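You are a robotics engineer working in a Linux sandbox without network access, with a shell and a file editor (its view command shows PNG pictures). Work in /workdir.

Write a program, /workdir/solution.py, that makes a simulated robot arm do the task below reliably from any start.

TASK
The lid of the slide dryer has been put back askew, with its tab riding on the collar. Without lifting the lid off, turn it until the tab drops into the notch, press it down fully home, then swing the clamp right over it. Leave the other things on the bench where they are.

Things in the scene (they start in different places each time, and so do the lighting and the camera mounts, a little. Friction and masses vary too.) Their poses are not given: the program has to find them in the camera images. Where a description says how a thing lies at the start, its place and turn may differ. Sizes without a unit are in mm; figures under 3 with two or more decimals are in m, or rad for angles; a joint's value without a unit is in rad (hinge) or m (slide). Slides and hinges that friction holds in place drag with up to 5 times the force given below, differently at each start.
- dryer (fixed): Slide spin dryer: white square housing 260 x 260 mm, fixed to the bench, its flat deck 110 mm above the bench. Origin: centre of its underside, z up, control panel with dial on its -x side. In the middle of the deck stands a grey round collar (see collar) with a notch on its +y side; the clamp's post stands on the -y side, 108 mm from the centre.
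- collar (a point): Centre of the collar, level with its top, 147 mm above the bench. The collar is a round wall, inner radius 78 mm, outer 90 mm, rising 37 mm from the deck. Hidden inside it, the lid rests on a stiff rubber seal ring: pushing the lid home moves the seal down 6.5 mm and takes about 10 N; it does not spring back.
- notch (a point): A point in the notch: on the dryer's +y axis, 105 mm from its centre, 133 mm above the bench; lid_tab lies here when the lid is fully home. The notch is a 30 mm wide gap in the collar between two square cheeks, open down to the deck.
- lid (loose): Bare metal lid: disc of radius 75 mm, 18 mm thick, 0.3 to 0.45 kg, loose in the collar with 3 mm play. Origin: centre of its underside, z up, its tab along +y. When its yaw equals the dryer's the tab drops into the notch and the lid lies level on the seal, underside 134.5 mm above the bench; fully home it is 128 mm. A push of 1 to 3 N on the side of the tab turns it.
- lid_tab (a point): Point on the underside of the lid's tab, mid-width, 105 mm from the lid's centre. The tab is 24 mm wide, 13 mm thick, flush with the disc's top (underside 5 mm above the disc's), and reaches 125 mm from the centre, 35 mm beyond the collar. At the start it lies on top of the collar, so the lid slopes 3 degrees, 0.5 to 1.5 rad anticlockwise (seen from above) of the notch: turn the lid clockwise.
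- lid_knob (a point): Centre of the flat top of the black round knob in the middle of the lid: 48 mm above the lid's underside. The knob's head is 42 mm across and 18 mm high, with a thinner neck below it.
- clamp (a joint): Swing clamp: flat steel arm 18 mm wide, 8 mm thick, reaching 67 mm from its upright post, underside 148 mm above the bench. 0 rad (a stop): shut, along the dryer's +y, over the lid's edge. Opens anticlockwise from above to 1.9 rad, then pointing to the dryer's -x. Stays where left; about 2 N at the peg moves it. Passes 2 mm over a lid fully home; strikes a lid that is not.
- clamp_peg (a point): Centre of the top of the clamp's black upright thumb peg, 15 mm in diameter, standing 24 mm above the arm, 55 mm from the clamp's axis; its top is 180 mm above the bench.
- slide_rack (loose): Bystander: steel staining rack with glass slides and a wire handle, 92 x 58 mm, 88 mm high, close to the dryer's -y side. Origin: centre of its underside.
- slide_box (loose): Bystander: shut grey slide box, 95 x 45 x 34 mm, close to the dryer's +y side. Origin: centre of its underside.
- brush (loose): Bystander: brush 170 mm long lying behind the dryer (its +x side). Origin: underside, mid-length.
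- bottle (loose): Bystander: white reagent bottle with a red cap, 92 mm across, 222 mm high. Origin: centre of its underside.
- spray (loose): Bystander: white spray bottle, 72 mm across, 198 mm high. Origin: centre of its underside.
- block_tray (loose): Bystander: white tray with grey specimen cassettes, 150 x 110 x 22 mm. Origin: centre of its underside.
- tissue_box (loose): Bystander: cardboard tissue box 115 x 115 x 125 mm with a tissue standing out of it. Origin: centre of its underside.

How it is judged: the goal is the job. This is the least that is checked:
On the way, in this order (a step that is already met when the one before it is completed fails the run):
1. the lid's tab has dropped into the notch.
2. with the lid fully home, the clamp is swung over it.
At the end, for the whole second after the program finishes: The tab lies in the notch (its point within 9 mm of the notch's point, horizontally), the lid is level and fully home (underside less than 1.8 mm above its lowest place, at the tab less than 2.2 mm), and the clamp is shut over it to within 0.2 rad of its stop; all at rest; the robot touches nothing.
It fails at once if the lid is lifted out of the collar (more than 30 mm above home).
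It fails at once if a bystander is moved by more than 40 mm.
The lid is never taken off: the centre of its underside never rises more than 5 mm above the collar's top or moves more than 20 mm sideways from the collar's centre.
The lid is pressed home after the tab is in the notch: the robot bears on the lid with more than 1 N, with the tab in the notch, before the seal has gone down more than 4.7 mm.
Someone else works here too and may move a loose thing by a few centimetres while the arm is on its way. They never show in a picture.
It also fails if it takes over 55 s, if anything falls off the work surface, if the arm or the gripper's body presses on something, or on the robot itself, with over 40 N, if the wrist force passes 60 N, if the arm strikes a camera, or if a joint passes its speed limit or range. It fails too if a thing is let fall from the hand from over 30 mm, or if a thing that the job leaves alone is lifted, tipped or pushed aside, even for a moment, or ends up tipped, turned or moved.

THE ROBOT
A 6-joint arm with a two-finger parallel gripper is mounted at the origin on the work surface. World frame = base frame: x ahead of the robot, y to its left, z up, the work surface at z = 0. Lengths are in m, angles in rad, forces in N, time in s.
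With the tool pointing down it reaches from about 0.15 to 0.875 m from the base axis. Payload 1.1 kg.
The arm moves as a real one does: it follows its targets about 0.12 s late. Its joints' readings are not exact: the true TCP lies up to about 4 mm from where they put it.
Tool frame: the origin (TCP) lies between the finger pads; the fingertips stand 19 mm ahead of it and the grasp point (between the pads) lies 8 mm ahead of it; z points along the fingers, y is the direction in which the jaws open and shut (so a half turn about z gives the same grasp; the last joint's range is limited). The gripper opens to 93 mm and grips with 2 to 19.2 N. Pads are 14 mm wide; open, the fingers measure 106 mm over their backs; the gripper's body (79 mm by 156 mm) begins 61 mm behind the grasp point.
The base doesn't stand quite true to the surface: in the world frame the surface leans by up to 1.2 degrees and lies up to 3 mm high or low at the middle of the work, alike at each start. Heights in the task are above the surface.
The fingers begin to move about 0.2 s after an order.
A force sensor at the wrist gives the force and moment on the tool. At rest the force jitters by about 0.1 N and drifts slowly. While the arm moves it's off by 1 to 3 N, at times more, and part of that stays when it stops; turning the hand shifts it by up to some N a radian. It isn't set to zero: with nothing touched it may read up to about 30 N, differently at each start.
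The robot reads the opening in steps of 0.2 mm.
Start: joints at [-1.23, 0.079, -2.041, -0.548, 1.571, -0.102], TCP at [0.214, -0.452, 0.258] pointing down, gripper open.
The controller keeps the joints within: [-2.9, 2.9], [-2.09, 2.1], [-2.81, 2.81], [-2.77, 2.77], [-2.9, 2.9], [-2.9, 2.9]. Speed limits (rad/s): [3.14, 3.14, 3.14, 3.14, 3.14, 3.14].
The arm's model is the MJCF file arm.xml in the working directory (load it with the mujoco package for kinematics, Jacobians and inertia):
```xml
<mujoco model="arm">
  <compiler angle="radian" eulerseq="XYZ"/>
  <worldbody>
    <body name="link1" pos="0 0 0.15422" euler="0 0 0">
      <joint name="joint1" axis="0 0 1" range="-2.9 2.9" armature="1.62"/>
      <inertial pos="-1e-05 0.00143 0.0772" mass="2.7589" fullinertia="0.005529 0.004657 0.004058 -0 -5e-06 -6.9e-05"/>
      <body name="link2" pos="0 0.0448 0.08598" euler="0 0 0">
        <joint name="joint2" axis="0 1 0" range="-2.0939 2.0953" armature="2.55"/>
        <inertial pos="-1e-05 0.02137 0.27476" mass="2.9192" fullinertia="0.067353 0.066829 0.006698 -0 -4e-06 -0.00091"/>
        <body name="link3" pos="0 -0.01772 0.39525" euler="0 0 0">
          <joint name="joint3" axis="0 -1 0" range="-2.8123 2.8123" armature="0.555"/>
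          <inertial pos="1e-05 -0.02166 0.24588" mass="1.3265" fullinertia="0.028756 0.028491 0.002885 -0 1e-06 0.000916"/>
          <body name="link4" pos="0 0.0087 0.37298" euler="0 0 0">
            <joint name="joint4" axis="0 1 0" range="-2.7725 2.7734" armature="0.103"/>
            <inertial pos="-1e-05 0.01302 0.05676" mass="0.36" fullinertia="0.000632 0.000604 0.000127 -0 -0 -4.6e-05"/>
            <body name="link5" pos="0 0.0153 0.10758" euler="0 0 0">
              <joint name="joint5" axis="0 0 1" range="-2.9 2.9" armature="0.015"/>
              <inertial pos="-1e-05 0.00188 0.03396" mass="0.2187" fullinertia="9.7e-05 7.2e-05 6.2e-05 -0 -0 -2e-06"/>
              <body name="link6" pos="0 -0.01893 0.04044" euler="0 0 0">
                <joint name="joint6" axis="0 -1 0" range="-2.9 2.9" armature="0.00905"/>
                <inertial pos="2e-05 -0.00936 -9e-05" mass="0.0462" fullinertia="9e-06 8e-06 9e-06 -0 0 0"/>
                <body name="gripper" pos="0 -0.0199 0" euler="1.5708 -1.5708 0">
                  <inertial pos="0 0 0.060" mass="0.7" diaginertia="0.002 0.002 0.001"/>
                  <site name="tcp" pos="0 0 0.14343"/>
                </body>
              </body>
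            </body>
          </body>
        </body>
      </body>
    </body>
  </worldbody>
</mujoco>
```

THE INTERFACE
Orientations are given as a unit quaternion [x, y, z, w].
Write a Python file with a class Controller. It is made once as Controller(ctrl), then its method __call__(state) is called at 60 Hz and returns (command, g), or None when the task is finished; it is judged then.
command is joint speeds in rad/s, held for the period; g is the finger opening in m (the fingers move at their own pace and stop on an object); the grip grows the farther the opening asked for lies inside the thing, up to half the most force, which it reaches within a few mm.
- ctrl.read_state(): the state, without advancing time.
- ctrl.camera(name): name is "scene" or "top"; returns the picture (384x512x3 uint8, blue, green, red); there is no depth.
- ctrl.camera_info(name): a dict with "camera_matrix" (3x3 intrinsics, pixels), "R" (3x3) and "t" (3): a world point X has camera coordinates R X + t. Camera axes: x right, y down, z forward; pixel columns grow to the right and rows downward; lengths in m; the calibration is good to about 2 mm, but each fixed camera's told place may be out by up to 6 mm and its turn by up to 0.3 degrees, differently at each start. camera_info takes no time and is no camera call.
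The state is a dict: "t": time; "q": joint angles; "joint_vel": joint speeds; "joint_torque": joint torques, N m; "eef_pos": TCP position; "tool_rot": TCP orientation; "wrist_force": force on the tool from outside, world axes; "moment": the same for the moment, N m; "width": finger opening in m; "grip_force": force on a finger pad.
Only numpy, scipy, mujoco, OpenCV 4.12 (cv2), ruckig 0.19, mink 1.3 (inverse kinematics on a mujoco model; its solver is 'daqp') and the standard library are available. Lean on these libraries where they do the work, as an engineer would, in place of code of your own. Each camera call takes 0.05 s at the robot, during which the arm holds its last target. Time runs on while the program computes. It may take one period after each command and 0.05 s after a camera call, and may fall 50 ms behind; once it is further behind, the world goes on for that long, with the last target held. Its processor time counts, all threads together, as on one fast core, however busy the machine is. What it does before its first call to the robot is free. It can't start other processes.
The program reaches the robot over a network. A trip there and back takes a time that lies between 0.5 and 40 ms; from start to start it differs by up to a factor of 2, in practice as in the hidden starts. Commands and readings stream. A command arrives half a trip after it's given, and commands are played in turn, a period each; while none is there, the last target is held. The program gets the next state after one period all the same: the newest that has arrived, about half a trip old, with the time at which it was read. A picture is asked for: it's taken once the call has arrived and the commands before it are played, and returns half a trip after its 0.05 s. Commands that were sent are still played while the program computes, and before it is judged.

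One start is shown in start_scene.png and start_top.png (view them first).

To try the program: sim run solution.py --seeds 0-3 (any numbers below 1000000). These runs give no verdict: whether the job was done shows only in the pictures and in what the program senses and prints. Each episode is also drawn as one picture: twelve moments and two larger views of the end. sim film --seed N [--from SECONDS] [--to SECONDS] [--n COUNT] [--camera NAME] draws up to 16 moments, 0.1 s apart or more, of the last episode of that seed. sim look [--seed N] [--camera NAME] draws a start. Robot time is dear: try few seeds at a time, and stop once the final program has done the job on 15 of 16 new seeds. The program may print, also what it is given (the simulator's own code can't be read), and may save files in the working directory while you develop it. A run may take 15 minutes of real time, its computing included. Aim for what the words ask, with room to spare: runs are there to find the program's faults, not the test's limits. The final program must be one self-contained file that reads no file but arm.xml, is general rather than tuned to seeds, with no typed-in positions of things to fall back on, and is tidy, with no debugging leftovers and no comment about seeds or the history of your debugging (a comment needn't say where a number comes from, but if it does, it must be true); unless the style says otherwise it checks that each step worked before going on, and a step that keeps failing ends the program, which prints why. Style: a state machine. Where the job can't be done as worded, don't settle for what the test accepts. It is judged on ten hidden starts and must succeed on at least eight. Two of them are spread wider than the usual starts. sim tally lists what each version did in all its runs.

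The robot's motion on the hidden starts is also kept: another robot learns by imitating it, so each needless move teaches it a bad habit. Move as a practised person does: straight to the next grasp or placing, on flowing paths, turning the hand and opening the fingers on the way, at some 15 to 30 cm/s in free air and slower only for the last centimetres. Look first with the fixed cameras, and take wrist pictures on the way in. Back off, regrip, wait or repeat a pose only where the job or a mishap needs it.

View /workdir/start_scene.png

View /workdir/start_top.png

```bash
cd /workdir; ls -la; sim --help; sim run --help; sim look --help; sim film --help; nproc; python -V
```

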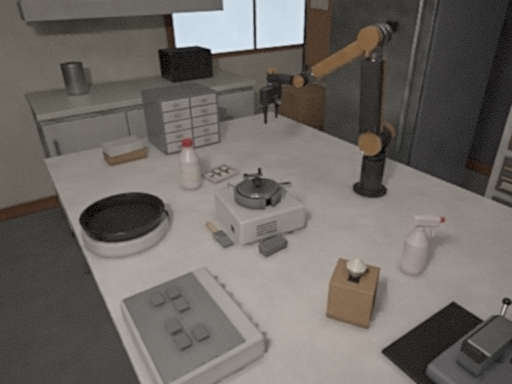

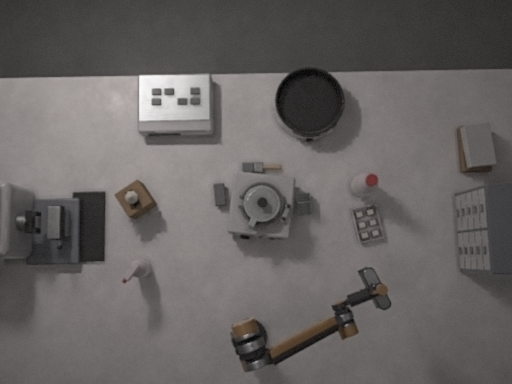

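```text
total 512
drwxr-xr-x  3 agent agent   4096 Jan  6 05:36 .
drwxr-xr-x 23 root  root    4096 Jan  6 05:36 ..
-rw-r--r--  1 agent agent   2072 Jan  1  1970 arm.xml
drwxr-xr-x  2 agent agent   4096 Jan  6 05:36 pics
-rw-r--r--  1 agent agent 274519 Jan  1  1970 start_scene.png
-rw-r--r--  1 agent agent 226293 Jan  1  1970 start_top.png
usage: sim [-h] {run,look,film,tally} ...

positional arguments:
  {run,look,film,tally}

options:
  -h, --help            show this help message and exit
usage: sim run [-h] [--seeds SEEDS] [--film] program

positional arguments:
  program

options:
  -h, --help     show this help message and exit
  --seeds SEEDS
  --film
usage: sim look [-h] [--seed SEED] [--camera CAMERA]

options:
  -h, --help       show this help message and exit
  --seed SEED
  --camera CAMERA
usage: sim film [-h] [--seed SEED] [--from START] [--to STOP] [--n N]
                [--camera CAMERA]

options:
  -h, --help       show this help message and exit
  --seed SEED
  --from START
  --to STOP
  --n N
  --camera CAMERA
4
Python 3.13.15
```

```bash
cd /workdir; ls pics; sim tally; sim look --seed 1; sim look --seed 1 --camera top; ls -la pics; python -c "
import cv2,glob
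for f in glob.glob('pics/*'): print(f,cv2.imread(f).shape)
a=cv2.imread('start_scene.png')[150:270,200:320]; b=cv2.imread('start_top.png')[145:265,202:322]
cv2.imwrite('/tmp/z.png',cv2.resize(cv2.hconcat([a,b]),None,fx=7,fy=7,interpolation=cv2.INTER_CUBIC))"
```

View /tmp/z.png

```text
no runs yet
picture: /workdir/pics/look_1.png
picture: /workdir/pics/look_2.png
total 512
drwxr-xr-x 2 agent agent   4096 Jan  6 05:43 .
drwxr-xr-x 3 agent agent   4096 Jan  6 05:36 ..
-rw-r--r-- 1 agent agent 280108 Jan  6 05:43 look_1.png
-rw-r--r-- 1 agent agent 231735 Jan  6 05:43 look_2.png
pics/look_1.png (384, 512, 3)
pics/look_2.png (384, 512, 3)
```

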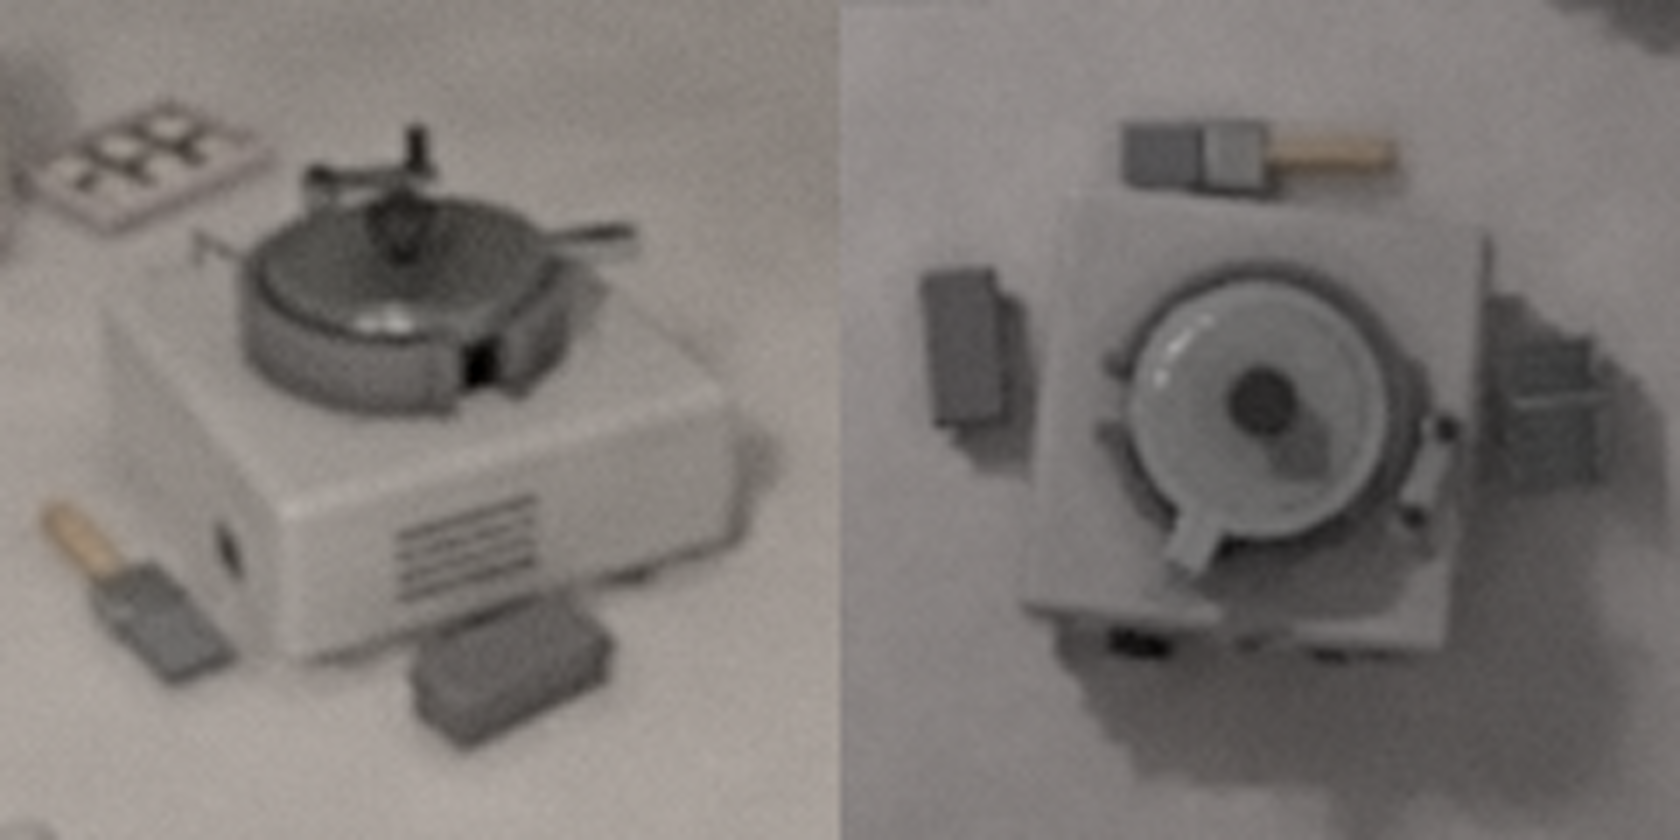

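```bash
cd /workdir; mkdir -p data dev; cat > dev/cap.py <<'E'
import numpy as np, pickle, hashlib
class Controller:
    def __init__(s, ctrl):
        s.c=ctrl
    def __call__(s, st):
        d={'st':st}
        for n in ('top','scene'):
            d[n]=[s.c.camera(n) for _ in range(4)]
            d[n+'_info']=s.c.camera_info(n)
        h=hashlib.md5(np.asarray(d['top_info']['t']).tobytes()).hexdigest()[:6]
        pickle.dump(d,open(f'/workdir/data/cap_{h}.pkl','wb'))
        print(h, s.c.read_state()['t'])
        return None
E
time sim run dev/cap.py --seeds 0-7; ls data; python -c "
import pickle,glob,numpy as np
np.set_printoptions(precision=4,suppress=True)
for i,f in enumerate(glob.glob('data/*.pkl')):
    d=pickle.load(open(f,'rb'))
    if i==0: print(d['st'],d['top_info'],d['scene_info'])
    for n in ('top','scene'):
        I=d[n+'_info'];print(n,-np.array(I['R']).T@np.array(I['t']),np.array(I['camera_matrix'])[0,0], np.std(d[n][0].astype(float)-d[n][1])/1.41)
"
```

```text
seed 0: ran (1.78 s)
  peaks (forces smoothed over 0.04 s; joint_speed as a share of its limit): {'wrist_N': 0.02, 'joint_speed': 0.0}
  printed:
    9f8c2e 0.4833
seed 1: ran (1.82 s)
  peaks (forces smoothed over 0.04 s; joint_speed as a share of its limit): {'wrist_N': 0.02, 'joint_speed': 0.0}
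  printed:
    d037f3 0.5167
seed 2: ran (1.79 s)
  peaks (forces smoothed over 0.04 s; joint_speed as a share of its limit): {'wrist_N': 0.02, 'joint_speed': 0.0}
  printed:
    6ca11f 0.4917
seed 3: ran (1.81 s)
  peaks (forces smoothed over 0.04 s; joint_speed as a share of its limit): {'wrist_N': 0.02, 'joint_speed': 0.0}
  printed:
    4f8ac5 0.5
seed 4: ran (1.82 s)
  peaks (forces smoothed over 0.04 s; joint_speed as a share of its limit): {'wrist_N': 0.02, 'joint_speed': 0.0}
  printed:
    d8a830 0.5167
seed 5: ran (1.81 s)
  peaks (forces smoothed over 0.04 s; joint_speed as a share of its limit): {'wrist_N': 0.02, 'joint_speed': 0.0}
  printed:
    d2896e 0.5
seed 6: ran (1.79 s)
  peaks (forces smoothed over 0.04 s; joint_speed as a share of its limit): {'wrist_N': 0.02, 'joint_speed': 0.0}
  printed:
    b428bb 0.4917
seed 7: ran (1.8 s)
  peaks (forces smoothed over 0.04 s; joint_speed as a share of its limit): {'wrist_N': 0.02, 'joint_speed': 0.0}
  printed:
    a51e08 0.5
8 run
cap_4f8ac5.pkl
cap_6ca11f.pkl
cap_9f8c2e.pkl
cap_a51e08.pkl
cap_b428bb.pkl
cap_d037f3.pkl
cap_d2896e.pkl
cap_d8a830.pkl
{'t': 0.0, 'q': array([-1.2303,  0.0793, -2.0417, -0.5476,  1.5708, -0.1023]), 'joint_vel': array([-0.0005,  0.0005, -0.002 , -0.0004,  0.0021,  0.0021]), 'joint_torque': array([-0.0473, -9.923 ,  8.5107, -1.6633,  0.0013,  0.0045]), 'eef_pos': array([ 0.2141, -0.4512,  0.2566]), 'tool_rot': array([ 0.8451, -0.5346, -0.001 , -0.0008]), 'wrist_force': array([ 0.6329, -4.6504, -2.0297]), 'moment': array([0.0191, 0.0082, 0.003 ]), 'grip_force': 0.0, 'width': 0.093132} {'camera_matrix': array([[515.329 ,   0.    , 253.8753],
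       [  0.    , 515.329 , 193.8422],
       [  0.    ,   0.    ,   1.    ]]), 'R': array([[-0.02  , -0.9997, -0.0114],
       [-0.9914,  0.0213, -0.1295],
       [ 0.1297,  0.0087, -0.9915]]), 't': array([0.0001, 0.5935, 2.1577])} {'camera_matrix': array([[386.4843,   0.    , 257.2654],
       [  0.    , 386.4843, 194.4255],
       [  0.    ,   0.    ,   1.    ]]), 'R': array([[-0.8363,  0.5482,  0.0081],
       [ 0.2669,  0.42  , -0.8674],
       [-0.4789, -0.7232, -0.4976]]), 't': array([ 0.4841, -0.0523,  1.6658])}
top [ 0.3086 -0.0314  2.2162] 515.3290359427398 1.6271767295464077
scene [1.2166 0.9613 0.7796] 386.48434487389585 2.8711067974581845
top [ 0.3185 -0.0195  2.2074] 515.3290359427398 1.717543660422309
scene [1.2201 0.9704 0.8039] 386.48434487389585 2.985903795746279
top [ 0.3096 -0.0446  2.2195] 515.3290359427398 1.6962885017360039
scene [1.2299 0.9984 0.8049] 386.48434487389585 2.7337264766290965
top [ 0.3261 -0.0419  2.1951] 515.3290359427398 1.64520554754388
scene [1.2137 0.9825 0.8181] 386.48434487389585 2.7316386388500584
top [ 0.32   -0.0145  2.2217] 515.3290359427398 1.648627543851497
scene [1.2331 0.9887 0.804 ] 386.48434487389585 2.68615080037186
top [ 0.3054 -0.0408  2.2002] 515.3290359427398 1.6219603122064228
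scene [1.2081 0.9656 0.779 ] 386.48434487389585 2.6684807941148483
top [ 0.3457 -0.0455  2.2097] 515.3290359427398 1.6203137559242524
scene [1.2154 0.9767 0.8106] 386.48434487389585 2.8486609243153955
top [ 0.333  -0.0313  2.2225] 515.3290359427398 1.6315288271038348
scene [1.2323 0.9733 0.8052] 386.48434487389585 2.6876965859627675

real	0m13.764s
user	0m0.070s
sys	0m0.007s
```

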